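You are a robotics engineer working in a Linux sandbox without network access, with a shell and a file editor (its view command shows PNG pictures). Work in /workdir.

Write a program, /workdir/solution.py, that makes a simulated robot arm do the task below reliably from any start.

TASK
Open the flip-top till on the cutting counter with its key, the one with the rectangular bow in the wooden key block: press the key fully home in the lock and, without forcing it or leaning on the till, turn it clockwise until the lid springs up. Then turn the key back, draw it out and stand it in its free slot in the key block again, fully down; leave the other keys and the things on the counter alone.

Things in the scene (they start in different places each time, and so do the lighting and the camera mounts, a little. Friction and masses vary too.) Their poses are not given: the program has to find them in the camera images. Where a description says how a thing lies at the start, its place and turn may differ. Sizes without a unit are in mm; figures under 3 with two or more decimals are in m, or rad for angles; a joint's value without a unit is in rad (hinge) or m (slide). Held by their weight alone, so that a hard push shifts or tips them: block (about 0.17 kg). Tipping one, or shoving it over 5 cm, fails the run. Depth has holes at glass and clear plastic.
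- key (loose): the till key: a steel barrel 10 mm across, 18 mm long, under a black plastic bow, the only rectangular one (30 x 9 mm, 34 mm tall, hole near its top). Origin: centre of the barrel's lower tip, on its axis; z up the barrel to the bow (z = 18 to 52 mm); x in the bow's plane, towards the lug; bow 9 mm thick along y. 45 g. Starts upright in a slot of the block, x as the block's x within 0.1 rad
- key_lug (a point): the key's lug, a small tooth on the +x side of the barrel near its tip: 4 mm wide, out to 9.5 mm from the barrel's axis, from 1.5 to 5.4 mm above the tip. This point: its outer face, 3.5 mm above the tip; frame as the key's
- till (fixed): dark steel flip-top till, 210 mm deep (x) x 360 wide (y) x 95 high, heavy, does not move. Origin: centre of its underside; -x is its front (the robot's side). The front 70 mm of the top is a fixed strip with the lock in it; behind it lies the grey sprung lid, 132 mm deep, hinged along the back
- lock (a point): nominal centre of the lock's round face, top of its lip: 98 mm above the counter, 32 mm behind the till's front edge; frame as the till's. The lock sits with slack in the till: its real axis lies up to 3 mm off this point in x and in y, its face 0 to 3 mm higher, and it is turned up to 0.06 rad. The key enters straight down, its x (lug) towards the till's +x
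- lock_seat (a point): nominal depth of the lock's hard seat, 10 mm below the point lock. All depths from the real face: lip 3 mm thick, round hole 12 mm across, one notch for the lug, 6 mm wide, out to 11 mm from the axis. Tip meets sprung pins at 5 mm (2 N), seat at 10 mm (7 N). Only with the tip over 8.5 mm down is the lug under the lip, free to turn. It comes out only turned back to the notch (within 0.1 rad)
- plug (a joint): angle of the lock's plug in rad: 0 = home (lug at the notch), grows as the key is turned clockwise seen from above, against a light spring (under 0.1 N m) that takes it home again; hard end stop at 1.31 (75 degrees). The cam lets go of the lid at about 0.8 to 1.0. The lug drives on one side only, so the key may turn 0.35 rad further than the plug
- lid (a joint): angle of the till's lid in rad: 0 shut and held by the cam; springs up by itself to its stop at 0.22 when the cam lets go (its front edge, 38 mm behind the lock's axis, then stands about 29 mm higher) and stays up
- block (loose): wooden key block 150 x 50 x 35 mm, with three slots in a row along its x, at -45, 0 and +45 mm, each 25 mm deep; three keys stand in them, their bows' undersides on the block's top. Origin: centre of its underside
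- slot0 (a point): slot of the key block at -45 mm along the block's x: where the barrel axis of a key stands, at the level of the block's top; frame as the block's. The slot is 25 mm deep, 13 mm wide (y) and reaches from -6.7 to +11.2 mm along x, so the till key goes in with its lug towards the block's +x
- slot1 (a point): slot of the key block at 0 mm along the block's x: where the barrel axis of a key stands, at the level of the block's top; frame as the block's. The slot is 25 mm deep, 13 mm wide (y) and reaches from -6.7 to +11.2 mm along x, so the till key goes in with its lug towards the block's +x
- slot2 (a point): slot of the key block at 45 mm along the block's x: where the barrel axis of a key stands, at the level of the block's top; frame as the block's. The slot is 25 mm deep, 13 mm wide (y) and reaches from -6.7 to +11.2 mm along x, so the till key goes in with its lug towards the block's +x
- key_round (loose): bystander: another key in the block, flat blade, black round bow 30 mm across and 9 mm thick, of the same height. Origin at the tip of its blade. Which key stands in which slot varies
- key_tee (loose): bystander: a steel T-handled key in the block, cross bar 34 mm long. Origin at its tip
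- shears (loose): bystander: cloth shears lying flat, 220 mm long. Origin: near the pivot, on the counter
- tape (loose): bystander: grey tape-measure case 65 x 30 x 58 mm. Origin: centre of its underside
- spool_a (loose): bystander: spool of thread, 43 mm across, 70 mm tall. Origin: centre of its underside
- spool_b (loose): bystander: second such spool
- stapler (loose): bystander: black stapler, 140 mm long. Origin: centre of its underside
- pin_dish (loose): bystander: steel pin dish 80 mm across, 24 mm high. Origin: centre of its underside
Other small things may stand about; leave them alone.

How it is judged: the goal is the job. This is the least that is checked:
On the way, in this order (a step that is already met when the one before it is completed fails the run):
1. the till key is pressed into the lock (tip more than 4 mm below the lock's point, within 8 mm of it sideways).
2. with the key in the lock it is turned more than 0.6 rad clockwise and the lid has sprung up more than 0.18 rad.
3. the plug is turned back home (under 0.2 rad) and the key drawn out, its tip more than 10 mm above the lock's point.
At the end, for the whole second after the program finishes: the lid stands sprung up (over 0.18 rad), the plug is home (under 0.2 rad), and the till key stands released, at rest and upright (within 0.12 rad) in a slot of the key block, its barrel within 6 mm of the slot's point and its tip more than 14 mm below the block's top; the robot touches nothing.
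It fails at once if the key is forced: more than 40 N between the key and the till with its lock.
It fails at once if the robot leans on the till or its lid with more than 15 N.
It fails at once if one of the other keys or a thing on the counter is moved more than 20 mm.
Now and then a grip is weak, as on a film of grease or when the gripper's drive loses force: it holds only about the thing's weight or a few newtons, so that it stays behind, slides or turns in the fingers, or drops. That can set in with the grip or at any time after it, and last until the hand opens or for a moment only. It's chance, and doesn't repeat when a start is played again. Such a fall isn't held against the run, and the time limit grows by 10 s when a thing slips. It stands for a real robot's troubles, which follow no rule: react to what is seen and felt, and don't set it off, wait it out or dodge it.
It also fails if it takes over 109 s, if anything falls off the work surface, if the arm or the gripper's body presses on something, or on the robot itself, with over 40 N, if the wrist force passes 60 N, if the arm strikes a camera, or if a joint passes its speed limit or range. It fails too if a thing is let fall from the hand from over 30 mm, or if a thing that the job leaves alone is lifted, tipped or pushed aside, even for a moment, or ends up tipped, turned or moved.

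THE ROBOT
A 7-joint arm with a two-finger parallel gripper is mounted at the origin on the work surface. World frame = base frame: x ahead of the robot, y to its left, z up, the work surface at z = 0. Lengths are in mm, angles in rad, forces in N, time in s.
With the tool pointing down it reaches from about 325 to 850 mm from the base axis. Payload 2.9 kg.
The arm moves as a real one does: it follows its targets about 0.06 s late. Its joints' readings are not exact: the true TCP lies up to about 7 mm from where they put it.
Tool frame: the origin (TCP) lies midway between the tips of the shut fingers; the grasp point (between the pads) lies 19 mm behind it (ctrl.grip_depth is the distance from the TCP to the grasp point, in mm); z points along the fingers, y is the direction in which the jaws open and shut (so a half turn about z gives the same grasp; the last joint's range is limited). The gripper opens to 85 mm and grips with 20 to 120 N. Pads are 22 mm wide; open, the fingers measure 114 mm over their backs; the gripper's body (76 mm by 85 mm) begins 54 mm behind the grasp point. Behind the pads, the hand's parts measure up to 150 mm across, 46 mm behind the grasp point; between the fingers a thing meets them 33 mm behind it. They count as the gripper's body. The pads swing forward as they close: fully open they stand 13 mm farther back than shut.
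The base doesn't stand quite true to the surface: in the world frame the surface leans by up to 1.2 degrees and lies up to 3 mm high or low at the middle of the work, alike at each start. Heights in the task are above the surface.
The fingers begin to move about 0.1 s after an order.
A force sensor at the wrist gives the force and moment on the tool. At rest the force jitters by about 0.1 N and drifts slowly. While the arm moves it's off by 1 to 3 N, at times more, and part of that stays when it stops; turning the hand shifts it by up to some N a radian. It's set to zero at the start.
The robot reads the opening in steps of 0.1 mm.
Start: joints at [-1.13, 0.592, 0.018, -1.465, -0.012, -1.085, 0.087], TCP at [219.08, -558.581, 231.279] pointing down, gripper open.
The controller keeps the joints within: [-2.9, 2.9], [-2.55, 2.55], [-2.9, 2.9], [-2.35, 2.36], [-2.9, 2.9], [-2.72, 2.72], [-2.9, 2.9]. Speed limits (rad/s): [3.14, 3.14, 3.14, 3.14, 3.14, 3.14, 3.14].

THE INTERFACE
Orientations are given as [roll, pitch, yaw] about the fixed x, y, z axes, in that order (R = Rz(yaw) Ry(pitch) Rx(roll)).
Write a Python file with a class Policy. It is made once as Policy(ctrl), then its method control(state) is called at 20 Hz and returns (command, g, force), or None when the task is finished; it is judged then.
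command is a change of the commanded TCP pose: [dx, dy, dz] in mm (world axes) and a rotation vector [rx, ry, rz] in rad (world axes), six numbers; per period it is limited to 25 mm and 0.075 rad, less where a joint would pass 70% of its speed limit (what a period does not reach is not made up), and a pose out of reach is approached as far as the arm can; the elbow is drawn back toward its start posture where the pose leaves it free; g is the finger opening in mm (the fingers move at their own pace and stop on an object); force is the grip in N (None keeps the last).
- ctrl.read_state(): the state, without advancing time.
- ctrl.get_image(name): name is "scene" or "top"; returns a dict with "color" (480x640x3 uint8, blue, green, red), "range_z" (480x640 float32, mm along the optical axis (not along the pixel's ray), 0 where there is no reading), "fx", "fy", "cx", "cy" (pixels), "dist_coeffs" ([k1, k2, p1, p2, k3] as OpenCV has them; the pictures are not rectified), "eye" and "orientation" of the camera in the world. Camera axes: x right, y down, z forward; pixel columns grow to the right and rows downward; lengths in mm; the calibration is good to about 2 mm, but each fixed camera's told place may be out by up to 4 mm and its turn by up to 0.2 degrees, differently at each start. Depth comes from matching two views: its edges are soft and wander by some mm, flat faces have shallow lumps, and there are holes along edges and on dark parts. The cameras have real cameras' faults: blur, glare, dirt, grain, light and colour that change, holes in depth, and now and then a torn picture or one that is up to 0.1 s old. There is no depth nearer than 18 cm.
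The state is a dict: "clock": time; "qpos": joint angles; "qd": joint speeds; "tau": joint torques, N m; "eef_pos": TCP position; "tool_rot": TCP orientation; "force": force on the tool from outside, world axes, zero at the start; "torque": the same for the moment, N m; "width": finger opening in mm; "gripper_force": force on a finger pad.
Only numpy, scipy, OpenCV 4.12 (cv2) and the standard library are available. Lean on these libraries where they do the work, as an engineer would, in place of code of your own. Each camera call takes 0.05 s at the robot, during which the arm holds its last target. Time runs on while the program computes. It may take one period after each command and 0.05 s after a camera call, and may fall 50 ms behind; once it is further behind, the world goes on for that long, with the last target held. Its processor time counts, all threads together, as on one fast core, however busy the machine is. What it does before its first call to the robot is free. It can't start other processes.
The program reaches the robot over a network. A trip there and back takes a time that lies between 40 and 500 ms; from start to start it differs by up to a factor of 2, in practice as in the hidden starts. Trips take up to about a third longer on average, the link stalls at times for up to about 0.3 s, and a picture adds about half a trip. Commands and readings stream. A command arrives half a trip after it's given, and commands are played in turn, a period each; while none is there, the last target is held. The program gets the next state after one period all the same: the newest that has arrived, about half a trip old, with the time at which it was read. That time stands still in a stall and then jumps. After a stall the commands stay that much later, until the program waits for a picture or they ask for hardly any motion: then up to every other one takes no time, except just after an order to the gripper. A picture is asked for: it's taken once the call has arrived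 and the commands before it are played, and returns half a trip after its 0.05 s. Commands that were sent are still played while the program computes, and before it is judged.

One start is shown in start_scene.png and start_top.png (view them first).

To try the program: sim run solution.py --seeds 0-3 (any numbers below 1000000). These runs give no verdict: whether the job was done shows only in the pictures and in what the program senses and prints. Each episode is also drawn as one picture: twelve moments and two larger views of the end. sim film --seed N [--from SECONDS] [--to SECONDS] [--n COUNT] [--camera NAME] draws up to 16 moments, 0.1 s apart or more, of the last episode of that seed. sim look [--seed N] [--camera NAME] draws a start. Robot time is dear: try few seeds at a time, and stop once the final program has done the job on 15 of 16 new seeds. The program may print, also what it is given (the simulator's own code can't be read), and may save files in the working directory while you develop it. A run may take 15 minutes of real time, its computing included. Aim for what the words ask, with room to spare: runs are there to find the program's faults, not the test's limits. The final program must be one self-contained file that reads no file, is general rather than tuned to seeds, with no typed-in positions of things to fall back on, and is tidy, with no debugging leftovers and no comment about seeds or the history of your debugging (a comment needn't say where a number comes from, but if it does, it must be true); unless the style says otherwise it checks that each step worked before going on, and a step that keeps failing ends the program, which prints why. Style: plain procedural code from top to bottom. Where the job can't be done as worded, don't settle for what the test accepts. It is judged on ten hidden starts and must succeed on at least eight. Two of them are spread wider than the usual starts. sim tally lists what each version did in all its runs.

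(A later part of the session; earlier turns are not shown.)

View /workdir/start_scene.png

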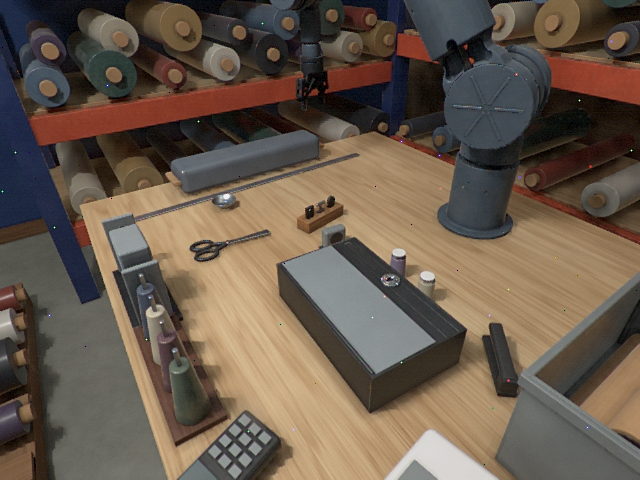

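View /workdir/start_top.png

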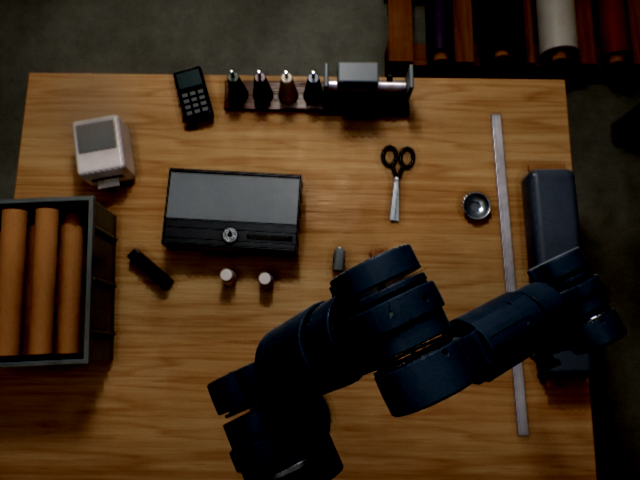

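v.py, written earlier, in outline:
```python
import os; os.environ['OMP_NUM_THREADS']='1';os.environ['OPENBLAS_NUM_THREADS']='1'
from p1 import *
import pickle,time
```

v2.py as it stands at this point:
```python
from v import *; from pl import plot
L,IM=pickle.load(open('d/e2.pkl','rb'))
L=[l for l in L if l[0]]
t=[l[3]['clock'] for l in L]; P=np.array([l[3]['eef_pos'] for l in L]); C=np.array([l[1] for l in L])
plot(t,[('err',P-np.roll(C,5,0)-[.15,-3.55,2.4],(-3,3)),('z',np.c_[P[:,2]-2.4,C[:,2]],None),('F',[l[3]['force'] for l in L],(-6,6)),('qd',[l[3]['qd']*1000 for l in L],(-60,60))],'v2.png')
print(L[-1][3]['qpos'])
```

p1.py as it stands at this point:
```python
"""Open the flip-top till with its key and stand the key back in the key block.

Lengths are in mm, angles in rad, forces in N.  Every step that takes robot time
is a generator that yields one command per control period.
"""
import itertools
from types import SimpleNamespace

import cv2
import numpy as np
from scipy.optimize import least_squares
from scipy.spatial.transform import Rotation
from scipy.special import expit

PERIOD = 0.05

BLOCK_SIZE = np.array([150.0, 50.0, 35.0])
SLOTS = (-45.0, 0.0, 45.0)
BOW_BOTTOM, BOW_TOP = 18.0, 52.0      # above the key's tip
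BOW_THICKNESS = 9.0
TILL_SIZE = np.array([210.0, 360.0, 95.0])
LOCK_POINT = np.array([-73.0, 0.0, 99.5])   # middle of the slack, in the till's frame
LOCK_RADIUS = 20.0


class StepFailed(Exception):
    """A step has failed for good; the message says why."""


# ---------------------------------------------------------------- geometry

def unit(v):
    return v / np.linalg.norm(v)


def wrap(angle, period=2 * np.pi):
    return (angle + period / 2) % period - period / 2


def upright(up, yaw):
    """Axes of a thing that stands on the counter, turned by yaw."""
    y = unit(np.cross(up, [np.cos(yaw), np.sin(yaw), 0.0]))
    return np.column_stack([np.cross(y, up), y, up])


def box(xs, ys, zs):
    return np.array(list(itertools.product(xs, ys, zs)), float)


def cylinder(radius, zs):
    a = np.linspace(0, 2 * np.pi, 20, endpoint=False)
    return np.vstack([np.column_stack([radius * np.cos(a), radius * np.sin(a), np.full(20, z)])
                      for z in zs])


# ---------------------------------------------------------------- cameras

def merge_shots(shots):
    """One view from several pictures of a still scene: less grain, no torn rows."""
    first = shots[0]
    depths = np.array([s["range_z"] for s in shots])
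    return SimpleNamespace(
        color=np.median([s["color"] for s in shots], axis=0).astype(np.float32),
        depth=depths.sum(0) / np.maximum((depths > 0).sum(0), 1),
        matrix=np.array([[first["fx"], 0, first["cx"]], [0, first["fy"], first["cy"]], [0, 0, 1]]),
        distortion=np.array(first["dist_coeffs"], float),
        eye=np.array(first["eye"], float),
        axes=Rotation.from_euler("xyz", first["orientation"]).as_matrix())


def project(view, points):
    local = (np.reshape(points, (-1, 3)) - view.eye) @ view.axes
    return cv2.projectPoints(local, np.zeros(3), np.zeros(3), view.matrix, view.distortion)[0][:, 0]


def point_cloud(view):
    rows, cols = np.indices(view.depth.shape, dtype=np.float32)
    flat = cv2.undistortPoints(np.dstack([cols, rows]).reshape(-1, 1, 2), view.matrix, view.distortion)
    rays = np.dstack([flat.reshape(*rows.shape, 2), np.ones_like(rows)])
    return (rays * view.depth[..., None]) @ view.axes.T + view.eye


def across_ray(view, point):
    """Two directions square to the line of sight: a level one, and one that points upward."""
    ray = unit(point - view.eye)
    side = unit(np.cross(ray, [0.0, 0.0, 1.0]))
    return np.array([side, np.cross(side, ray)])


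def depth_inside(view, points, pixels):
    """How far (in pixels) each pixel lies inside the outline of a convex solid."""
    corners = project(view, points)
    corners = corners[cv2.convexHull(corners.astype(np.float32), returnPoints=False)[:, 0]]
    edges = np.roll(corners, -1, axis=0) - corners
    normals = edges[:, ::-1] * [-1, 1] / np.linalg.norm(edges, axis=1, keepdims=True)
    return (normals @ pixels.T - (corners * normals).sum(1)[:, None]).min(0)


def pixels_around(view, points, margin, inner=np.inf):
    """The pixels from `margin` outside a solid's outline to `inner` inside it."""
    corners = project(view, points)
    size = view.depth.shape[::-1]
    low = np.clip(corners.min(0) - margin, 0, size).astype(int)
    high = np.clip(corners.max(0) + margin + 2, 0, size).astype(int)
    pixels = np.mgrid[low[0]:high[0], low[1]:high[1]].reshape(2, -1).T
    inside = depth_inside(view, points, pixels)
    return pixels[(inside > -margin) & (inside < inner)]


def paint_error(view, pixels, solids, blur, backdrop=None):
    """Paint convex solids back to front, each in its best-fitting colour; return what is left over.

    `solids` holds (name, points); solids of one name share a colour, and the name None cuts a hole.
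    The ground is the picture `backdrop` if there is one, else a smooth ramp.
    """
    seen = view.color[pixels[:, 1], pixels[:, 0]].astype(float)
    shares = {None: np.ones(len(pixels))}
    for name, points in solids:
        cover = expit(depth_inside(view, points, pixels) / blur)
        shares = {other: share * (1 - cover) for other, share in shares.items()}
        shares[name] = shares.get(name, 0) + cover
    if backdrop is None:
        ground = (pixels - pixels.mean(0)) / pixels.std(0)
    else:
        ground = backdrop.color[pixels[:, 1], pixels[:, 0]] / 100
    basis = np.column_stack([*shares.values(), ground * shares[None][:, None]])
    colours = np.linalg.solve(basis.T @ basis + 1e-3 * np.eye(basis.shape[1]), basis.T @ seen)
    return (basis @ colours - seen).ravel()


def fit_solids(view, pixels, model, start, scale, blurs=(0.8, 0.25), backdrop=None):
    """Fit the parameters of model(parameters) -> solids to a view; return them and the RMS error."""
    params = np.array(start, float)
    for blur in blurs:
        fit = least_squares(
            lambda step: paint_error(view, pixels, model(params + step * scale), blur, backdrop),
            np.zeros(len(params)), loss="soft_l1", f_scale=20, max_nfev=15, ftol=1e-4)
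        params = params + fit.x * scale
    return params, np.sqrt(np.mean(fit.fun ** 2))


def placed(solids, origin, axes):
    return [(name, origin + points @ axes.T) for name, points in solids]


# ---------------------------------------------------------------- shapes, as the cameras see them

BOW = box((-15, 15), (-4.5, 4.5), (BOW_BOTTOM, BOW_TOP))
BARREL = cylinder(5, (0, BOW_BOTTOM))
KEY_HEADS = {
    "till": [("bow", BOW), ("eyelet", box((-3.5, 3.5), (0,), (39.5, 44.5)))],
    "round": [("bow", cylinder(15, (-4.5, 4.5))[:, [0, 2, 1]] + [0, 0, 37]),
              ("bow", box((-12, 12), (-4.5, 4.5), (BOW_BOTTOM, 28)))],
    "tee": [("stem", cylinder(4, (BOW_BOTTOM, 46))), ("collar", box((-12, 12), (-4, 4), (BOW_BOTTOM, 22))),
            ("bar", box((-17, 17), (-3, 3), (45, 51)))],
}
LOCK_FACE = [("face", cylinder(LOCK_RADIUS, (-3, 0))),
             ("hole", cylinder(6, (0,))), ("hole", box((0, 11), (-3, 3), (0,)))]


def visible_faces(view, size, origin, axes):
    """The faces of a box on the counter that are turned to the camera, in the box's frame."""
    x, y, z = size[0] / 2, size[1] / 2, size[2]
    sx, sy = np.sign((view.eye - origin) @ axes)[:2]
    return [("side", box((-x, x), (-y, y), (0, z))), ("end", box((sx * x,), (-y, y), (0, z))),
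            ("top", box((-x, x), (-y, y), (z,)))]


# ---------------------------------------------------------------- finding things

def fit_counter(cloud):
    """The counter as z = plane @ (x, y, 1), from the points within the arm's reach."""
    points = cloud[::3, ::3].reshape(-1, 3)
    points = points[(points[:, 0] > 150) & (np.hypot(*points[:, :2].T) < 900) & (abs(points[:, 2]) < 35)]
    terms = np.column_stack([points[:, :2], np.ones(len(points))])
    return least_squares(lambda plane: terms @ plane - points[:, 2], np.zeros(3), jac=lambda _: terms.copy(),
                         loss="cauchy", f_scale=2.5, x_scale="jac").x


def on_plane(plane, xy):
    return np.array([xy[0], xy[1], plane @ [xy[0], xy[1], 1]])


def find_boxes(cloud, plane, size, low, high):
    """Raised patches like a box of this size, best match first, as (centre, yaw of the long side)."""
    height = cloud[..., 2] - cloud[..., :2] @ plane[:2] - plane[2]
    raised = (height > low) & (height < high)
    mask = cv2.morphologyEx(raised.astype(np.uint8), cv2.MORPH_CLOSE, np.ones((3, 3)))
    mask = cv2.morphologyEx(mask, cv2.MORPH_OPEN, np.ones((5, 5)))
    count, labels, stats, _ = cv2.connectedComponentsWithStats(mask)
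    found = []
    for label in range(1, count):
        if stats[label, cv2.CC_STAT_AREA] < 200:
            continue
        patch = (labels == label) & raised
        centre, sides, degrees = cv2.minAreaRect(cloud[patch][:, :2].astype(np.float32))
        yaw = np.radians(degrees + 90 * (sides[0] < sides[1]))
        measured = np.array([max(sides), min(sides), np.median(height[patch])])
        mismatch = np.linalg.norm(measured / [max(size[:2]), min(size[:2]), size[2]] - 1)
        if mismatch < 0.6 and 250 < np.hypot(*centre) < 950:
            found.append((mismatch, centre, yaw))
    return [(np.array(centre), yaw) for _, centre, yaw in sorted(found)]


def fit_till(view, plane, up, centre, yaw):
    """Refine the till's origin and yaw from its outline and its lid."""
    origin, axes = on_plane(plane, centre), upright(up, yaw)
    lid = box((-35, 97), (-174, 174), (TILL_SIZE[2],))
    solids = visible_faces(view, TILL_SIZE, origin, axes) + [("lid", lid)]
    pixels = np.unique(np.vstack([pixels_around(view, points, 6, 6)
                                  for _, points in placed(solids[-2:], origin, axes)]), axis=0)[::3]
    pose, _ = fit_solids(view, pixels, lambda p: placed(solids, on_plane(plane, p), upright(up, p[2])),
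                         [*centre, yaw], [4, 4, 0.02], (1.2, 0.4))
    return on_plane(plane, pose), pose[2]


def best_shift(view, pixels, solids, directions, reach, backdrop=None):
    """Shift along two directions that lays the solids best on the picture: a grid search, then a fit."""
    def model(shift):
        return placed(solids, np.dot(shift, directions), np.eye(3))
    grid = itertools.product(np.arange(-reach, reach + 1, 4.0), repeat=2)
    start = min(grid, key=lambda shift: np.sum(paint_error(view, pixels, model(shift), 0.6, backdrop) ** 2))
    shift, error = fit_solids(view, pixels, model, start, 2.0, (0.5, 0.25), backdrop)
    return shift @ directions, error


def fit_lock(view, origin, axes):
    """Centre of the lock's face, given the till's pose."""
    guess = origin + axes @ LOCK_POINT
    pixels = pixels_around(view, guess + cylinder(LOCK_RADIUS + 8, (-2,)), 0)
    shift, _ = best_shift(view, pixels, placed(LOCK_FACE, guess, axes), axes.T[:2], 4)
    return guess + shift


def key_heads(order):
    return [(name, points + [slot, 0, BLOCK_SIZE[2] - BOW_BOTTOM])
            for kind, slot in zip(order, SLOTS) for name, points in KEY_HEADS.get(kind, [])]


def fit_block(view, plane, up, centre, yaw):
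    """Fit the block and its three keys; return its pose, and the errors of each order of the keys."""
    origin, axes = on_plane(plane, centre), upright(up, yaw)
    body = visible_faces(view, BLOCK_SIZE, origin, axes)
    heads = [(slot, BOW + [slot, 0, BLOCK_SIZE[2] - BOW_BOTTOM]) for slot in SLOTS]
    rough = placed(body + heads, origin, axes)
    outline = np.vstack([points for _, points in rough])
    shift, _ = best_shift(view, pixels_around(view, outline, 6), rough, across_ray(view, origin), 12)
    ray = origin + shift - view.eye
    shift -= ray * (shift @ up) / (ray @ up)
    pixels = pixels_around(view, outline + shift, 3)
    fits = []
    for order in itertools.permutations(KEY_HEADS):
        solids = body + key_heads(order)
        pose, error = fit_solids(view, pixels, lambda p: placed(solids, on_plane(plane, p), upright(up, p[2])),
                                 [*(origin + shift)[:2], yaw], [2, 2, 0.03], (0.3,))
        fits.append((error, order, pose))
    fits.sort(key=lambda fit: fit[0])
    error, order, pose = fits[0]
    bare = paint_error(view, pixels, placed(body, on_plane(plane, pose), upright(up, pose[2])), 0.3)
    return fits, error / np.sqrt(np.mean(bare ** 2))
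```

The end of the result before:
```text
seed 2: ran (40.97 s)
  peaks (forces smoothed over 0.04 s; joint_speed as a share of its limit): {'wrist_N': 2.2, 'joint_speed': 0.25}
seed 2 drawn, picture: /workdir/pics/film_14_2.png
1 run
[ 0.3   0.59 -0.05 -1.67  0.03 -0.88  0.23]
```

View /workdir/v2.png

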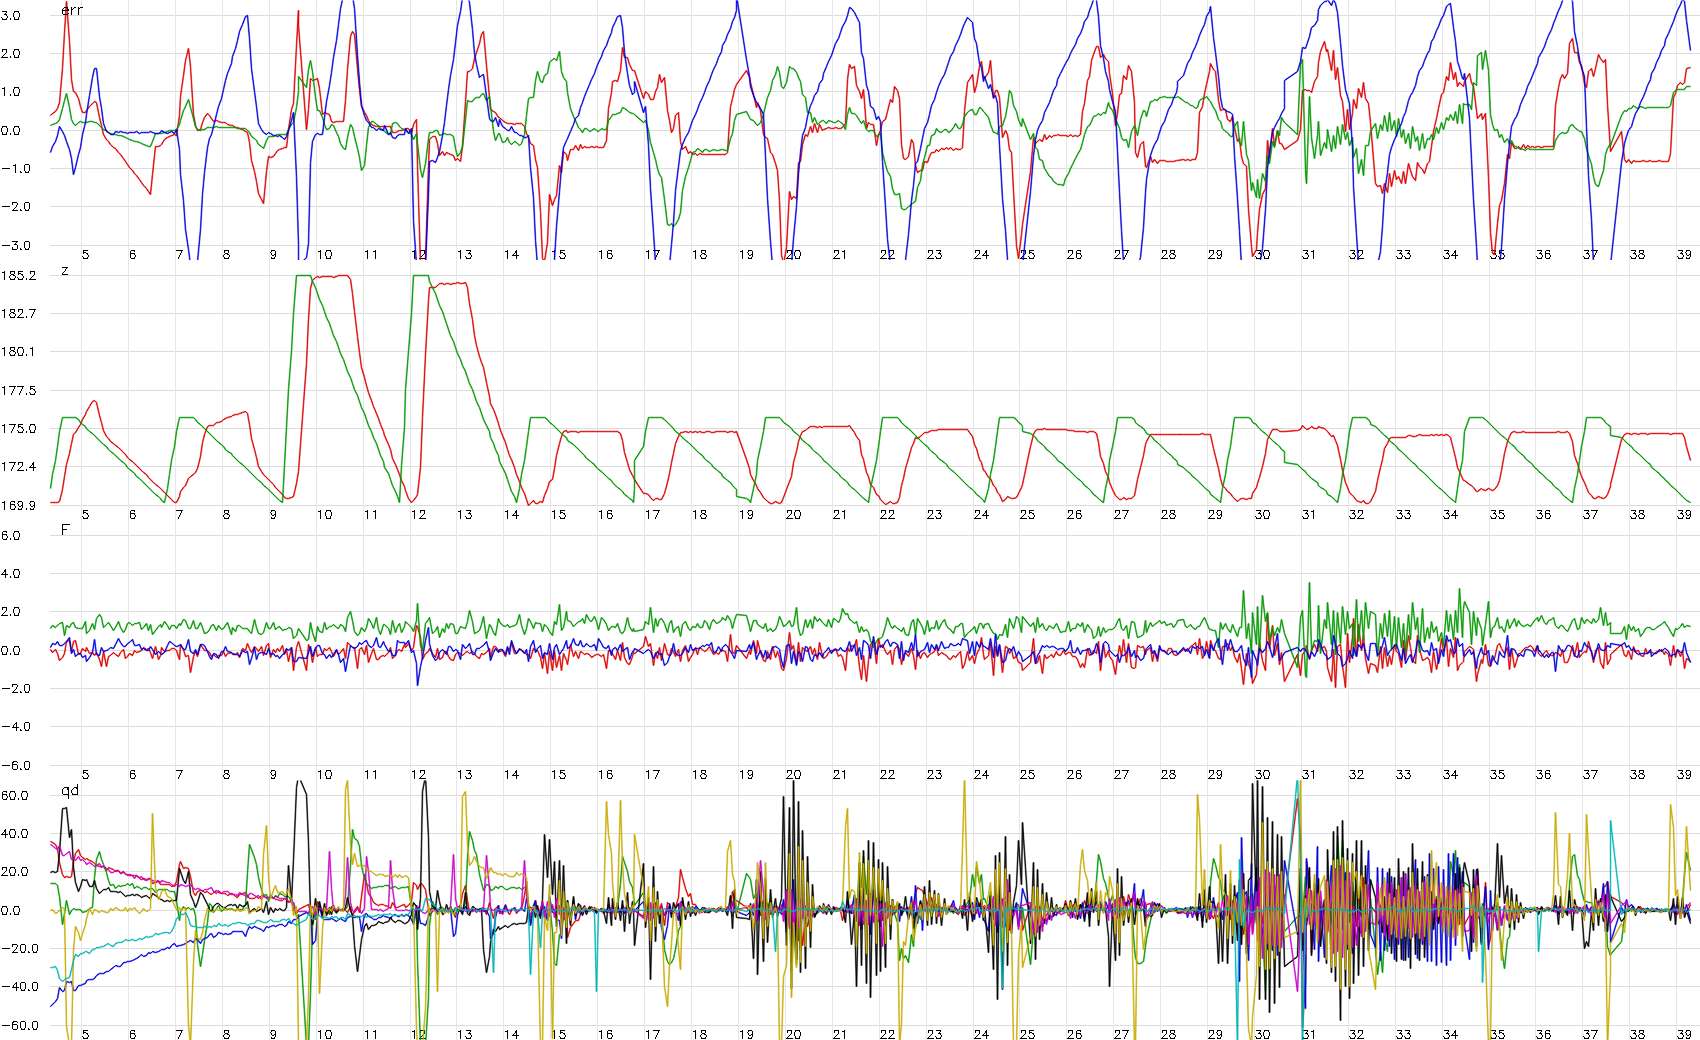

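```bash
cd /workdir; cat > v2.py <<'E'
from v import *
L=pickle.load(open('d/e2.pkl','rb'))[0][::3]; L1,IM=pickle.load(open('d/e1.pkl','rb')); ref=L[-1][3]; L=L+L1[::3]
Q=np.array([l[3]['qpos'] for l in L])-ref['qpos'];P=np.array([l[3]['eef_pos'] for l in L]);R=Rotation.from_euler('xyz',[l[3]['tool_rot'] for l in L]);R0=Rotation.from_euler('xyz',ref['tool_rot'])
def rots(w): return [Rotation.from_rotvec(Q[:,[j]]*unit(w[j])) for j in range(7)]
def f(w):
    T=R0
    for r in rots(w.reshape(7,3))[::-1]: T=r*T
    return (T*R.inv()).as_rotvec().ravel()
best=min((least_squares(f,np.random.randn(21),max_nfev=60) for _ in range(6)),key=lambda r:r.cost); w=np.array([unit(a) for a in best.x.reshape(7,3)]); print(best.cost)
rs=rots(w)
def g(c):
    c=c.reshape(7,3); p=np.zeros_like(P)
    for j in range(6,-1,-1): p=rs[j].apply(p-c[j])+c[j]
    return np.r_[(p+ref['eef_pos']-P).ravel(),(c*w).sum(1)]
r=least_squares(g,np.zeros(21)); c=r.x.reshape(7,3); print(r.cost)
for j in range(7): print(j+1,w[j],c[j],'tip vel',np.cross(w[j],-c[j]))
# finger model
s,slot,ba,lock,ta=IM['bg']
def hand(m,width):
    out=[]
    for sg in(1,-1):
        h=width/2
        pad=box((-11,11),(sg*h,sg*(h+m[0])),(0,-37.5))
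        fol=np.array([[x,sg*(h+y),-z] for x in(-m[1],m[1]) for y,z in((m[0],m[2]),(2,m[2]),(2,m[2]+15),(m[3],m[4]),(m[3],90),(2,90))])
        out+=[('f',pad),('g',fol)]
    return out
ks=('shut','open','lift','high'); V={k:merge_shots(IM[k][0]) for k in ks}
def mod(k,x):
    st=IM[k][2]; Rm=Rotation.from_euler('xyz',st['tool_rot']).as_matrix(); i=ks.index(k)
    p=st['eef_pos']+x[7+2*i:9+2*i]@across_ray(s,st['eef_pos']); S=hand(x,st['width'])
    if i>1: S=S[:2]+placed([('b',BARREL),('l',box((0,9.5),(-2,2),(1.5,5.4))),('bow',BOW)],[x[5],0,x[6]],np.diag([1,-1,-1]))+S[2:]
    return placed(S,p,Rm)
x=np.r_[7.5,13.5,36,30,60,3,25,np.tile([4.,0],4)]
px={k:pixels_around(s,IM[k][2]['eef_pos']+box((-22,22),(-20,20),(-25 if k=='high' else 0,50)),0) for k in ks}
for b in(.7,.25):
    x=least_squares(lambda x:np.concatenate([paint_error(V[k],px[k],mod(k,x),b,s) for k in ks if k!='lift']),x,loss='soft_l1',f_scale=20).x; print(x)
cv2.imwrite('v.png',np.hstack([draw(V[k],mod(k,x),IM[k][2]['eef_pos']+[0,0,15],(24,32),8) for k in ks]))
E
python3 v2.py
```

View /workdir/v.png

```text
2.5119250621275372e-29
2.044751088058868e-23
1 [-0.  0.  1.] [-541.77  -97.59   -0.  ] tip vel [-97.59 541.77  -0.  ]
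2 [-0.3   0.96 -0.  ] [-521.85 -161.84  196.03] tip vel [-187.23  -58.07 -546.37]
3 [0.53 0.16 0.83] [-505.78   46.11  311.85] tip vel [ -12.71  586.11 -107.27]
4 [ 0.25 -0.97  0.03] [-286.37  -57.15  596.9 ] tip vel [575.42 159.86 291.37]
5 [ 0.75  0.18 -0.63] [152.25 113.15 213.68] tip vel [-109.73  257.35  -58.09]
6 [ 0.23 -0.97  0.  ] [ -3.75   0.07 359.07] tip vel [349.2   83.63   3.63]
7 [ 0.01 -0.   -1.  ] [-0. -0. -0.] tip vel [ 0. -0.  0.]
[   0.19   10.26   30.82   50.93   63.86    7.91   26.1     5.05    0.41    7.83    0.03 -208.54   59.02    4.39   -1.1 ]
[   3.35   10.41   31.92   38.68   52.42    7.79   27.18    5.84   -0.07    7.67    0.93 -112.8   761.83    4.1    -0.31]
```

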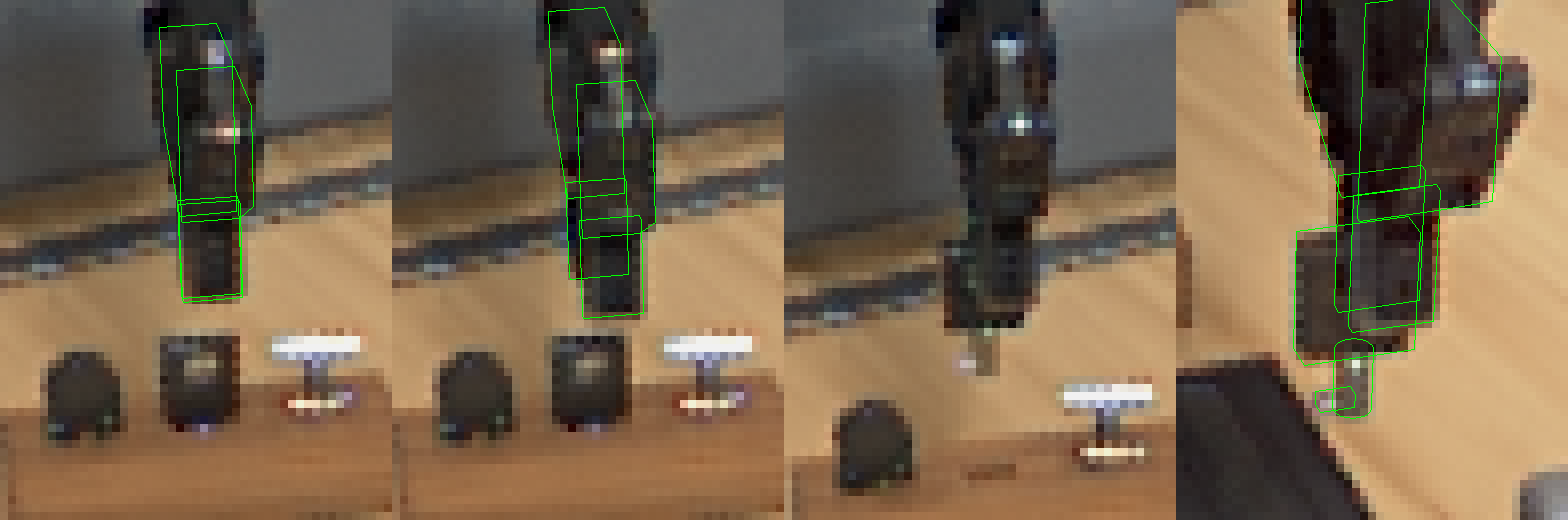

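```bash
cd /workdir; python3 - <<'E'
s=open('p1.py').read()
s=s.replace('''    """Fit the block and its three keys; return its pose, and the errors of each order of the keys."""''','''    """Fit the block and its keys; return (share of the error that the keys leave, pose, the keys' order)."""''')
s=s.replace('''    fits.sort(key=lambda fit: fit[0])
    error, order, pose = fits[0]
''','''    error, order, pose = min(fits, key=lambda fit: fit[0])
''').replace("return fits, error / np.sqrt(np.mean(bare ** 2))","return error / np.sqrt(np.mean(bare ** 2)), pose, order")
s=s.replace('''PERIOD = 0.05
''','''PERIOD = 0.05
START_TCP = np.array([219.08, -558.581, 231.279])   # the controller's first target
TOOL_DOWN = np.diag([1.0, -1.0, -1.0])  # between the tool's axes and the hand's axes, whose z points up
WRIST_LENGTH = 359.0                  # from the TCP to the axis of joint 6
CONTACT_STIFFNESS = 45.0              # N/mm, against the TCP's reading
OPENING = 36.0                        # of the fingers around the bow
OPEN_SETBACK = 1.1                    # of the fingertips at that opening
GRIP_FORCE = 60.0
GRIP_HEIGHT = 25.0                    # of the fingertips above the key's tip
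''').replace("import itertools\n","import itertools\nfrom collections import deque\n")
open('p1.py','w').write(s)
E
cat > p2.py <<'E'


def survey(top, side):
    """Find the counter, the lock and the till key's slot, as the scene camera places them."""
    cloud = point_cloud(top)
    top_plane = fit_counter(cloud)
    plane = (top_plane + fit_counter(point_cloud(side))) / 2
    up = unit(np.array([-plane[0], -plane[1], 1.0]))

    tills = find_boxes(cloud, top_plane, TILL_SIZE, 75, 125)
    if not tills:
        raise StepFailed("the till is not to be seen")
    centre, yaw = tills[0]
    plane[2] -= 0.7 * on_plane(plane, (centre[0], -100))[2]
    till, till_yaw = fit_till(top, plane, up, centre, wrap(yaw + np.pi / 2, np.pi))
    till_axes = upright(up, till_yaw)
    lock = fit_lock(side, fit_lock(top, till + till_axes @ LOCK_POINT, till_axes), till_axes)

    for centre, yaw in find_boxes(cloud, top_plane, BLOCK_SIZE, 20, 85)[:5]:
        unexplained, pose, order = fit_block(side, plane, up, centre, wrap(yaw, np.pi))
        if unexplained < 0.78:
            break
    else:
        raise StepFailed("the key block is not to be seen")
    block_axes = upright(up, pose[2])
    slot = on_plane(plane, pose) + block_axes @ [SLOTS[order.index("till")], 0, BLOCK_SIZE[2]]
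    # A site's `error` is what must be added to the arm's reading there to get what the camera sees.
    return SimpleNamespace(
        backdrop=side, plane=plane, up=up,
        lock=SimpleNamespace(point=lock, axes=till_axes, error=np.zeros(3)),
        slot=SimpleNamespace(point=slot, axes=block_axes, error=np.zeros(3)))


def finger(side, width):
    """One finger in the hand's axes, its tip at z = 0."""
    inner = width / 2
    link = [(x, side * (inner + y), z) for x in (-12.5, 12.5)
            for y, z in ((2, 37), (17, 35), (34, 60), (2, 75))]
    return [("link", np.array(link)), ("pad", box((-11, 11), (side * inner, side * (inner + 7)), (0, 37.5)))]


def hand_solids(view, tips, axes, key=()):
    """The fingers, with their tips at `tips`, and what is between them."""
    near = np.sign((view.eye - tips) @ axes[:, 1])
    return placed(finger(-near, view.width) + list(key) + finger(near, view.width), tips, axes)


def fit_open_hand(view, backdrop):
    """Where the camera sees the open fingers, less where the arm reads them."""
    tips = view.tcp + view.hand[:, 2] * OPEN_SETBACK
    error = np.zeros(3)
    for margin, reach in ((6, 12), (3, 0)):
        outline = tips + error + box((-11, 11), (-25, 25), (0, 20)) @ view.hand.T
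        shift, _ = best_shift(view, pixels_around(view, outline, margin), hand_solids(view, tips + error, view.hand),
                              across_ray(view, tips), reach, backdrop)
        error = error + shift
    return error


def fit_held_key(view, backdrop, error, hold, free):
    """Fit the key in the fingers; return the site's error (refitted if `free`) and the hold."""
    across = across_ray(view, view.tcp)

    def model(p):
        tip, turn = key_in_hand(p[:3])
        return hand_solids(view, view.tcp + error + (p[3:] @ across if free else 0), view.hand,
                           placed(HELD_KEY, tip, turn))

    def around(p, margin):
        return pixels_around(view, np.vstack([points for name, points in model(p) if name != "link"]), margin)

    params = np.append(hold, [0.0, 0.0] * free)
    scale = [2, 2, 0.05, 2, 2][:len(params)]
    if free:
        shift, _ = best_shift(view, around(params, 6), model(params), across, 8, backdrop)
        params[3:] = across @ shift
    params, rms = fit_solids(view, around(params, 4), model, params, scale, (0.8, 0.25), backdrop)
    return error + (params[3:] @ across if free else 0), params[:3], rms


def lid_rise(view, scene):
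    """How far the front half of the lid stands above where it lay at the start."""
    spots = box(np.linspace(55, 90, 6), np.linspace(-150, 150, 25), (0,))
    cols, rows = np.round(project(view, scene.lock.point + spots @ scene.lock.axes.T)).astype(int).T
    seen = (view.depth[rows, cols] > 0) & (scene.backdrop.depth[rows, cols] > 0)
    moved = (point_cloud(view) - point_cloud(scene.backdrop))[rows, cols]
    return np.median(moved[seen] @ scene.up)


# ---------------------------------------------------------------- moving and sensing

def turned(axis, angle):
    return Rotation.from_rotvec(np.multiply(axis, angle)).as_matrix()


def key_in_hand(hold):
    """The key's tip and axes in the hand's axes.  A hold is the bow's centre (x, z) and its tilt."""
    turn = turned([0, 1, 0], hold[2])
    return np.array([hold[0], 0, hold[1]]) - turn[:, 2] * BOW_MIDDLE, turn


def hand_pose(state):
    return np.array(state["eef_pos"]), Rotation.from_euler("xyz", state["tool_rot"]).as_matrix() @ TOOL_DOWN


def tip_of(robot, tcp, hand):
    """The tip of the held key, or of the open fingers if there is none."""
    return tcp + hand @ ([0, 0, OPEN_SETBACK] if robot.hold is None else key_in_hand(robot.hold)[0])


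def tip_in(robot, site):
    """Where the tip is now, in the site's frame."""
    return (tip_of(robot, *hand_pose(robot.state)) + site.error - site.point) @ site.axes


def pose_for(robot, site, tip, yaw=0.0):
    """The hand's pose that brings the tip to a place in the site's frame, with the key upright."""
    hand = site.axes @ turned([0, 0, 1], yaw)
    if robot.hold is not None:
        hand = hand @ key_in_hand(robot.hold)[1].T
    return site.point - site.error + site.axes @ tip - tip_of(robot, 0, hand), hand


def force(robot):
    return robot.state["force"] - robot.zero[:3]


def tare(robot):
    robot.zero = np.mean(robot.recent, axis=0)


def step(robot, tcp, hand):
    """Command a pose for one period."""
    turn = Rotation.from_matrix(hand @ robot.hand.T).as_rotvec()
    command = [*(tcp - robot.tcp), *turn]
    robot.tcp, robot.hand = tcp, hand
    yield command, robot.opening, GRIP_FORCE
    robot.recent.append([*robot.state["force"], *robot.state["torque"]])


def pause(robot, seconds):
    for _ in range(round(seconds / PERIOD)):
        yield from step(robot, robot.tcp, robot.hand)


def ease(seconds):
    """A smooth rise from 0 to 1, a value for each period."""
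    s = np.linspace(0, 1, int(np.ceil(seconds / PERIOD)) + 1)[1:]
    return s ** 3 * (10 - 15 * s + 6 * s ** 2)


def move(robot, tcp, hand):
    start_tcp, start_hand = robot.tcp, robot.hand
    turn = Rotation.from_matrix(hand @ start_hand.T).as_rotvec()
    way = np.linalg.norm(tcp - start_tcp)
    for s in ease(max(way / 240, np.sqrt(way / 150), np.linalg.norm(turn) / 0.7, 0.2)):
        yield from step(robot, start_tcp + s * (tcp - start_tcp), turned(turn, s) @ start_hand)


def go(robot, site, tip, yaw=0.0):
    yield from move(robot, *pose_for(robot, site, tip, yaw))


def travel(robot, site, height):
    """Go to a height over a site, by a path that clears the things on the counter."""
    tcp, hand = pose_for(robot, site, [0, 0, height])
    if robot.tcp[2] < TRAVEL_Z:
        yield from move(robot, np.array([*robot.tcp[:2], TRAVEL_Z]), robot.hand)
    if tcp[2] < TRAVEL_Z:
        yield from move(robot, np.array([*tcp[:2], TRAVEL_Z]), hand)
    yield from move(robot, tcp, hand)


def set_fingers(robot, opening):
    """Order an opening and wait until the fingers have come to rest."""
    robot.opening = opening
    yield from pause(robot, 0.6)
    for _ in range(10):
        before = robot.state
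        yield from pause(robot, 0.15)
        if robot.state["clock"] > before["clock"] + 0.08 and abs(robot.state["width"] - before["width"]) < 0.2:
            return


def look(robot, camera="scene", count=1):
    view = merge_shots([robot.ctrl.get_image(camera) for _ in range(count)])
    robot.state = robot.ctrl.read_state()
    view.tcp, view.hand = hand_pose(robot.state)
    view.width = robot.state["width"]
    return view


def run_up(robot, site, tip):
    """Sink to `tip`, slowing to a creep but not stopping: the joints stick once they stand."""
    above = (robot.tcp - pose_for(robot, site, tip)[0]) @ site.axes[:, 2]
    speed = CREEP
    while above > 0:
        speed = min(speed + 10, CREEP + 3 * above, 90)
        above -= speed * PERIOD
        yield from step(robot, *pose_for(robot, site, tip + [0, 0, max(above, 0)]))
    tare(robot)


def advance(robot, site, tip, sense, push, speed=CREEP):
    """Move the target `tip` on by a period, up (+1) or down (-1), until it meets the force `push`.

    The target leads the arm only as far as the missing force warrants, so a late reading does no harm.
    """
    felt = -sense * force(robot) @ site.axes[:, 2]
    lead = sense * (tip[2] - tip_in(robot, site)[2])
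    tip[2] += sense * np.clip(GIVE * (push - felt) - lead, -0.4 if felt > push / 2 else 0, speed * PERIOD)


def give_way(robot, site, tip):
    """Let the target `tip` yield to a sideways force."""
    sideways = (force(robot) @ site.axes)[:2]
    tip[:2] += 0.2 * PERIOD * (sideways - np.clip(sideways, -2.5, 2.5))


def touch_down(robot, site, tip, floor):
    """Creep down from `tip` until something is hit; return the tip's place then, or None at `floor`."""
    tip = np.array(tip, float)
    yield from run_up(robot, site, tip)
    for _ in range(round(15 / PERIOD)):
        here, felt = tip_in(robot, site), force(robot) @ site.axes[:, 2]
        if felt > 3:
            return here + [0, 0, felt / CONTACT_STIFFNESS]
        if here[2] < floor:
            break
        advance(robot, site, tip, -1, 6)
        yield from step(robot, *pose_for(robot, site, tip))
    return None


def settle_error(site, eye, height):
    """The camera can't tell an error along its ray; a touch at `height` over the site's level does."""
    ray = site.point - eye
    site.error = site.error - ray * height / (ray @ site.axes[:, 2])


# ---------------------------------------------------------------- the steps of the job

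def find_things(robot):
    yield from move(robot, turned([0, 0, 1], -0.45) @ robot.tcp, robot.hand)
    return survey(look(robot, "top", 2), look(robot, "scene", 3))


def align_with_block(robot, scene):
    """Learn the arm's error at the block: look at the fingers, then touch the block's top with them."""
    slot = scene.slot
    robot.opening = OPENING
    yield from travel(robot, slot, 70)
    yield from pause(robot, 0.4)
    slot.error = np.mean([fit_open_hand(look(robot), scene.backdrop) for _ in range(2)], axis=0)
    yield from go(robot, slot, [0, 0, 55])
    touch = yield from touch_down(robot, slot, [0, 0, 8], -12)
    if touch is None:
        raise StepFailed("the fingers did not find the block's top")
    settle_error(slot, scene.backdrop.eye, touch[2])


def take_key(robot, scene):
    slot = scene.slot
    yield from go(robot, slot, [0, 0, GRIP_HEIGHT - BOW_BOTTOM + OPEN_SETBACK])
    yield from pause(robot, 0.3)
    yield from set_fingers(robot, 0)
    x, y, z = tip_in(robot, slot)
    robot.hold = np.array([-x, BOW_MIDDLE - BOW_BOTTOM - z + OPEN_SETBACK, 0.0])
    print('grip', x, y, z, robot.state['width'], force(robot))
    yield from go(robot, slot, [0, 0, 15])


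def see_key(robot, scene, site, free, count):
    yield from pause(robot, 0.4)
    fits = [fit_held_key(look(robot), scene.backdrop, site.error, robot.hold, free) for _ in range(count)]
    site.error, robot.hold, _ = [np.mean(values, axis=0) for values in zip(*fits)]


def rub_in(robot, lock, tip):
    """Rub the key's tip over the lock's face until barrel and lug drop in; return the key's yaw then."""
    outward = unit(lock.point * [1, 1, 0])
    around = np.cross([0, 0, 1], outward)
    on_face = in_hole = 0.0
    yaw = 0.0
    for _ in range(round(14 / PERIOD)):
        here = tip_in(robot, lock)
        if here[2] < -3:
            return key_yaw(robot, lock)
        pressing = force(robot) @ lock.axes[:, 2] > 2.5
        swing = shift = 0.0
        if here[2] < -0.9:
            if on_face:
                tip[:2], on_face = here[:2], 0.0
            in_hole += PERIOD * (pressing or in_hole > 0)
            yaw = min(0.1 + 0.05 * in_hole, 0.22) * np.sin(3 * in_hole)
            give_way(robot, lock, tip)
        else:
            on_face += PERIOD * (pressing or on_face > 0)
            swing = min(3 * on_face, 2 + 0.5 * on_face) * np.sin(7 * on_face)
            shift = (1.2 + 0.4 * on_face) * np.sin(1.6 * on_face)
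        if on_face > 8 or in_hole > 4.5:
            break
        advance(robot, lock, tip, -1, 6)
        tcp, hand = pose_for(robot, lock, tip, yaw)
        # Only the base joint and the wrist take part in the rubbing, so the height stays as it is.
        tilt = -swing / (WRIST_LENGTH + GRIP_HEIGHT)
        yield from step(robot, tcp + shift * around - tilt * WRIST_LENGTH * outward, turned(around, tilt) @ hand)
    return None


def key_yaw(robot, site):
    jaws = hand_pose(robot.state)[1][:, 1] @ site.axes
    return np.arctan2(-jaws[0], jaws[1])


def press_home(robot, lock, tip, yaw):
    for _ in range(round(6 / PERIOD)):
        depth, felt = -tip_in(robot, lock)[2], force(robot) @ lock.axes[:, 2]
        if depth > 9.2 and felt > 9.5:
            return True
        if depth > 11.5:
            break
        advance(robot, lock, tip, -1, 12, 4)
        give_way(robot, lock, tip)
        yield from step(robot, *pose_for(robot, lock, tip, yaw))
    return False


def turn_key(robot, lock, tip, start, end):
    yaw = start
    for s in ease(max(abs(end - start) / 0.45, 1)):
        if abs((robot.state["torque"] - robot.zero[3:]) @ lock.axes[:, 2]) > 0.25 and end < start:
            break
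        yaw = start + s * (end - start)
        advance(robot, lock, tip, -1, 10)
        tip[2] = max(tip[2], -11)
        give_way(robot, lock, tip)
        yield from step(robot, *pose_for(robot, lock, tip, yaw))
    return yaw


def draw_out(robot, lock, tip, yaw):
    caught = 0.0
    for _ in range(round(10 / PERIOD)):
        height = tip_in(robot, lock)[2]
        if height > -4:
            yield from go(robot, lock, [*tip[:2], 15], yaw)
            return
        caught += PERIOD * (force(robot) @ lock.axes[:, 2] < -2.5)
        advance(robot, lock, tip, 1, 8, 5)
        give_way(robot, lock, tip)
        yield from step(robot, *pose_for(robot, lock, tip, yaw + 0.15 * np.sin(1.5 * caught)))
    raise StepFailed("the key does not come out of the lock")


def job(robot):
    scene = yield from find_things(robot)
    lock, slot = scene.lock, scene.slot
    yield from align_with_block(robot, scene)
    yield from take_key(robot, scene)
    lock.error = slot.error.copy()
    yield from travel(robot, lock, 65)
    yield from see_key(robot, scene, lock, True, 2)
    beside = 7 * across_ray(scene.backdrop, lock.point)[0] @ lock.axes
    yield from go(robot, lock, [*beside[:2], 25])
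    touch = yield from touch_down(robot, lock, [*beside[:2], 6], -8)
    settle_error(lock, scene.backdrop.eye, touch[2])
    yield from move(robot, robot.tcp + 8 * scene.up, robot.hand)
    yield from go(robot, lock, [0, 0, 14])
    tip = np.array([0, 0, 2.0])
    yield from run_up(robot, lock, tip)
    yaw = yield from rub_in(robot, lock, tip)
    if yaw is None:
        raise StepFailed("no entry")
    if not (yield from press_home(robot, lock, tip, yaw)):
        raise StepFailed("not home")
    angle = yaw
    for goal in (1.2, 1.4):
        angle = yield from turn_key(robot, lock, tip, angle, -goal)
        yield from pause(robot, 0.3)
        if lid_rise(look(robot), scene) > 12:
            break
    yield from turn_key(robot, lock, tip, angle, yaw / 2)
    yield from draw_out(robot, lock, tip, yaw / 2)
    yield from travel(robot, slot, 45)
    yield from see_key(robot, scene, slot, False, 2)
    yield from go(robot, slot, [0, 0, 20])
    touch = yield from touch_down(robot, slot, [0, 0, 3], -22)
    if touch[2] > -14:
        raise StepFailed("missed slot")
    yield from set_fingers(robot, OPENING)
    robot.hold = None
    yield from go(robot, slot, [0, 0, 80])
    look(robot)


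def run(robot):
    try:
        yield from job(robot)
    except StepFailed as reason:
        print("Stopped:", reason)


class Policy:
    def __init__(self, ctrl):
        state = ctrl.read_state()
        self.robot = SimpleNamespace(
            ctrl=ctrl, state=state, tcp=START_TCP, hand=turned([0, 0, 1], state["tool_rot"][2]),
            opening=85.0, hold=None, zero=np.zeros(6), recent=deque(maxlen=10))
        self.commands = run(self.robot)

    def control(self, state):
        self.robot.state = state
        return next(self.commands, None)
E
python3 - <<'E'
s=open('p1.py').read()
s=s.replace('''BOW_THICKNESS = 9.0
''','''BOW_MIDDLE = 35.0
''').replace('''GRIP_FORCE = 60.0
''','''TRAVEL_Z = 185.0                      # of the TCP between the block and the till
CREEP = 3.0                           # mm/s, towards a contact
GIVE = 0.3                            # mm that the target leads the arm for each N still missing
GRIP_FORCE = 60.0
''').replace('''BARREL = cylinder(5, (0, BOW_BOTTOM))
''','''HELD_KEY = [("barrel", cylinder(5, (0, BOW_BOTTOM))), ("lug", box((4, 9.5), (-2, 2), (1.5, 5.4))), ("bow", BOW)]
''')
a=s.index('def fit_lock');b=s.index('def key_heads')
s=s[:a]+'''def fit_lock(view, centre, axes):
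    """Refine the centre of the lock's face."""
    for margin, reach in ((16, 12), (6, 0)):
        pixels = pixels_around(view, centre + cylinder(LOCK_RADIUS + margin, (-2,)), 0)
        shift, _ = best_shift(view, pixels, placed(LOCK_FACE, centre, axes), axes.T[:2], reach)
        centre = centre + shift
    return centre


'''+s[b:]
open('solution.py','w').write(s+open('p2.py').read())
E
cat > hook.py <<'E'


import pickle, inspect, traceback
np.set_printoptions(suppress=True,precision=2,linewidth=200,legacy='1.25')
D=dict(log=[],views=[],calls=[]); RB=[]
def fmt(x):
    if isinstance(x,(tuple,list)): return '('+', '.join(map(fmt,x))+')'
    if isinstance(x,SimpleNamespace): return 'ns'
    return '%.2f'%x if isinstance(x,float) else str(x)
def trace(n):
    f=globals().get(n)
    if not f: return
    def done(a,r):
        rb=RB[0]; ex=''
        if n=='survey': D['scene']=r; ex='lock %s slot %s'%(r.lock.point,r.slot.point)
        if n in('rub_in','press_home','turn_key'): ex='tip %s F %s'%(tip_in(rb,a[1]),force(rb))
        if n=='settle_error': ex=str(a[0].error)
        if 'scene' in D: D['calls'].append((n,rb.state['clock'],len(D['views']),None if rb.hold is None else rb.hold.copy(),D['scene'].slot.error.copy(),D['scene'].lock.error.copy()))
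        print('%.1f %s %s %s'%(rb.state['clock'],n,fmt(r),ex))
    if inspect.isgeneratorfunction(f):
        def g(*a,**k):
            r=yield from f(*a,**k); done(a,r); return r
    else:
        def g(*a,**k):
            r=f(*a,**k); done(a,r); return r
    globals()[n]=g
for n in 'survey fit_open_hand fit_held_key lid_rise touch_down settle_error rub_in press_home turn_key draw_out grip_key regrip fit_standing_key find_fallen_key'.split(): trace(n)
_look=look
def look(*a,**k):
    v=_look(*a,**k); w=SimpleNamespace(**vars(v)); w.color=v.color.astype(np.uint8); w.depth=v.depth.astype(np.float32); w.t=RB[0].state['clock']; D['views'].append(w); return v
_P=Policy
class Policy(_P):
    def control(s,st):
        RB[:]=[s.robot]
        try: c=_P.control(s,st)
        except Exception: print(traceback.format_exc()); c=None
        if c is not None and 'inject' in globals(): c=inject(s.robot,c)
        r=s.robot; tip=np.zeros(3)
        if 'scene' in D: tip=min((tip_in(r,x) for x in(D['scene'].lock,D['scene'].slot)),key=np.linalg.norm)
        D['log'].append((st,r.tcp,r.hand,tip,r.zero))
        if c is None or (st['clock']>107 and 'saved' not in D):
            D['saved']=1; fn='d/r_%d.pkl'%(D['views'][0].eye[0]*1000); pickle.dump(D,open(fn,'wb')); print(fn)
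        return c
E
cat > go.sh <<'E'
#!/bin/bash
cat solution.py hook.py $2 > dev.py; sim run dev.py --seeds $1 > log.txt; cat log.txt >> all_logs.txt
grep -v -E "drawn|\.pkl" log.txt | sed 's/(forces smoothed.*limit)//'
python3 - <<'P'
import re,os
for blk in re.split(r'(?m)^(?=seed \d+: )',open('log.txt').read()):
    m=re.match(r'seed (\d+):.*?(d/r_\d+.pkl)',blk,re.S)
    if m: os.rename(m[2],'d/r%s.pkl'%m[1])
P
E
chmod +x go.sh; time ./go.sh 0-3
```

```text
seed 0: ran (33.32 s, 0.64 s of it while the program computed)
  peaks : {'wrist_N': 11.56, 'joint_speed': 0.28}
  printed:
    2.9 survey ns lock [507.85  95.99 104.76] slot [ 451.72 -390.47   30.36]
    7.1 fit_open_hand [-2.52  0.2   1.97] 
    7.5 fit_open_hand [-3.75  1.35  1.01] 
    11.6 touch_down [ 0.02 -0.03  2.16] 
    11.6 settle_error None [-4.96 -2.81 -0.73]
    grip 0.18703977965048463 0.039881419654338626 8.132639218817523 7.866 [ 0.33  0.53 -0.47]
    17.1 fit_held_key ([-3.36 -6.52  1.9 ], [-0.09  8.27 -0.01], 28.76) 
    17.5 fit_held_key ([-3.04 -6.81  1.89], [-0.15  8.2  -0.  ], 27.44) 
    21.2 touch_down [-5.7   4.09  0.98] 
    21.2 settle_error None [-4.03 -7.6   0.9 ]
    31.7 rub_in None tip [ 4.28 -3.73 -0.32] F [ 2.72 -0.21  9.81]
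    Stopped: no entry
seed 1: ran (36.4 s, 0.68 s of it while the program computed)
  peaks : {'wrist_N': 19.23, 'joint_speed': 0.27}
  printed:
    2.9 survey ns lock [532.76  35.66 102.79] slot [ 385.17 -432.1    28.55]
    6.8 fit_open_hand [-0.17  1.81 -3.29] 
    7.1 fit_open_hand [-1.79  2.51 -3.03] 
    12.4 touch_down [ 0.3  -0.3  -1.31] 
    12.4 settle_error None [ 0.24  4.48 -1.8 ]
    grip -0.14122361452934215 -0.3672924677476458 8.241623311177467 8.831999999999999 [ 0.24  0.23 -1.27]
    18.2 fit_held_key ([2.11 1.54 0.38], [-2.13  9.01 -0.08], 17.64) 
    18.7 fit_held_key ([1.9  1.6  0.49], [-1.39  9.3  -0.06], 20.80) 
    25.4 touch_down [-4.11  5.13 -8.01] 
    25.4 settle_error None [ 8.13 10.43  8.61]
    28.9 rub_in -0.00 tip [ 0.02 -0.14 -3.05] F [0.43 0.03 1.59]
    34.9 press_home False tip [ 0.23 -0.53 -3.88] F [-1.4   1.14 14.85]
    Stopped: not home
seed 2: ran (52.28 s, 0.77 s of it while the program computed)
  peaks : {'wrist_N': 44.85, 'joint_speed': 0.28}
  printed:
    2.7 survey ns lock [541.21  18.01 102.67] slot [ 476.   -366.07   30.29]
    7.0 fit_open_hand [-6.35  2.74  0.33] 
    7.3 fit_open_hand [-7.75  3.65 -0.2 ] 
    11.8 touch_down [ 0.02 -0.03  1.16] 
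    11.8 settle_error None [-7.94  1.25 -1.13]
    grip -0.2538209480727274 0.0894487532729601 7.958697403863479 7.866 [ 0.09  0.54 -0.15]
    17.0 fit_held_key ([-6.1  -1.84  1.54], [ 0.42  6.53 -0.  ], 18.15) 
    17.4 fit_held_key ([-6.03 -2.09  1.84], [ 0.46  6.6  -0.  ], 18.57) 
    22.3 touch_down [-5.88  2.64 -2.33] 
    22.3 settle_error None [-4.35  0.73  4.06]
    25.7 rub_in -0.00 tip [ 0.51 -0.8  -3.09] F [-0.29 -0.05  0.11]
    27.9 press_home True tip [  0.08  -0.6  -10.14] F [-3.5  -7.55 11.27]
    30.6 turn_key -1.20 tip [  0.33  -1.44 -10.41] F [ 0.72 -4.16  9.1 ]
    31.4 lid_rise 20.34 
    34.1 turn_key -0.00 tip [ -0.5   -0.74 -10.13] F [ 1.79 -4.   19.91]
    36.0 draw_out None 
    39.7 fit_held_key ([-7.94  1.25 -1.13], [1.35 9.96 0.04], 22.44) 
    40.0 fit_held_key ([-7.94  1.25 -1.13], [0.22 7.83 0.04], 21.81) 
    49.1 touch_down [ -0.04  -0.13 -18.9 ] 
seed 3: ran (44.18 s, 0.84 s of it while the program computed)
  peaks : {'wrist_N': 32.21, 'joint_speed': 0.32}
  printed:
    2.7 survey ns lock [458.68  -8.9  102.11] slot [ 318.37 -384.28   31.73]
    6.4 fit_open_hand [-3.75  1.71  1.17] 
    6.7 fit_open_hand [-5.81  2.91  1.3 ] 
    11.2 touch_down [-0.28  0.2   0.57] 
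    11.2 settle_error None [-5.39  1.33  0.64]
    grip -0.17917656308862542 0.17774107602319236 8.031348009654515 7.866 [-0.16  0.33 -0.73]
    16.3 fit_held_key ([-2.6  -1.6   1.83], [-1.53  7.3   0.05], 23.91) 
    16.7 fit_held_key ([-2.54 -1.64  1.82], [-1.68  7.12  0.05], 21.50) 
    21.3 touch_down [-5.31  4.48 -1.77] 
    21.3 settle_error None [-0.94  0.51  3.63]
    24.3 rub_in 0.04 tip [-1.64  1.27 -3.63] F [-0.8  -8.36  0.71]
    26.5 press_home True tip [ -0.05  -0.49 -10.21] F [-3.23  1.46 10.45]
    29.2 turn_key -1.20 tip [  0.24  -0.16 -10.24] F [-4.44  3.88  5.51]
    29.8 lid_rise 18.37 
    32.6 turn_key 0.02 tip [  0.15   0.15 -10.12] F [-3.38 -1.98 14.38]
    34.4 draw_out None 
    38.1 fit_held_key ([-5.39  1.33  0.64], [-4.22  7.01 -0.08], 20.35) 
    38.5 fit_held_key ([-5.39  1.33  0.64], [-9.05  6.26 -0.17], 20.67) 
    42.7 touch_down [ 0.09 -0.1  -4.1 ] 
    Stopped: missed slot
4 run

real	0m56.849s
user	0m0.046s
sys	0m0.012s
```

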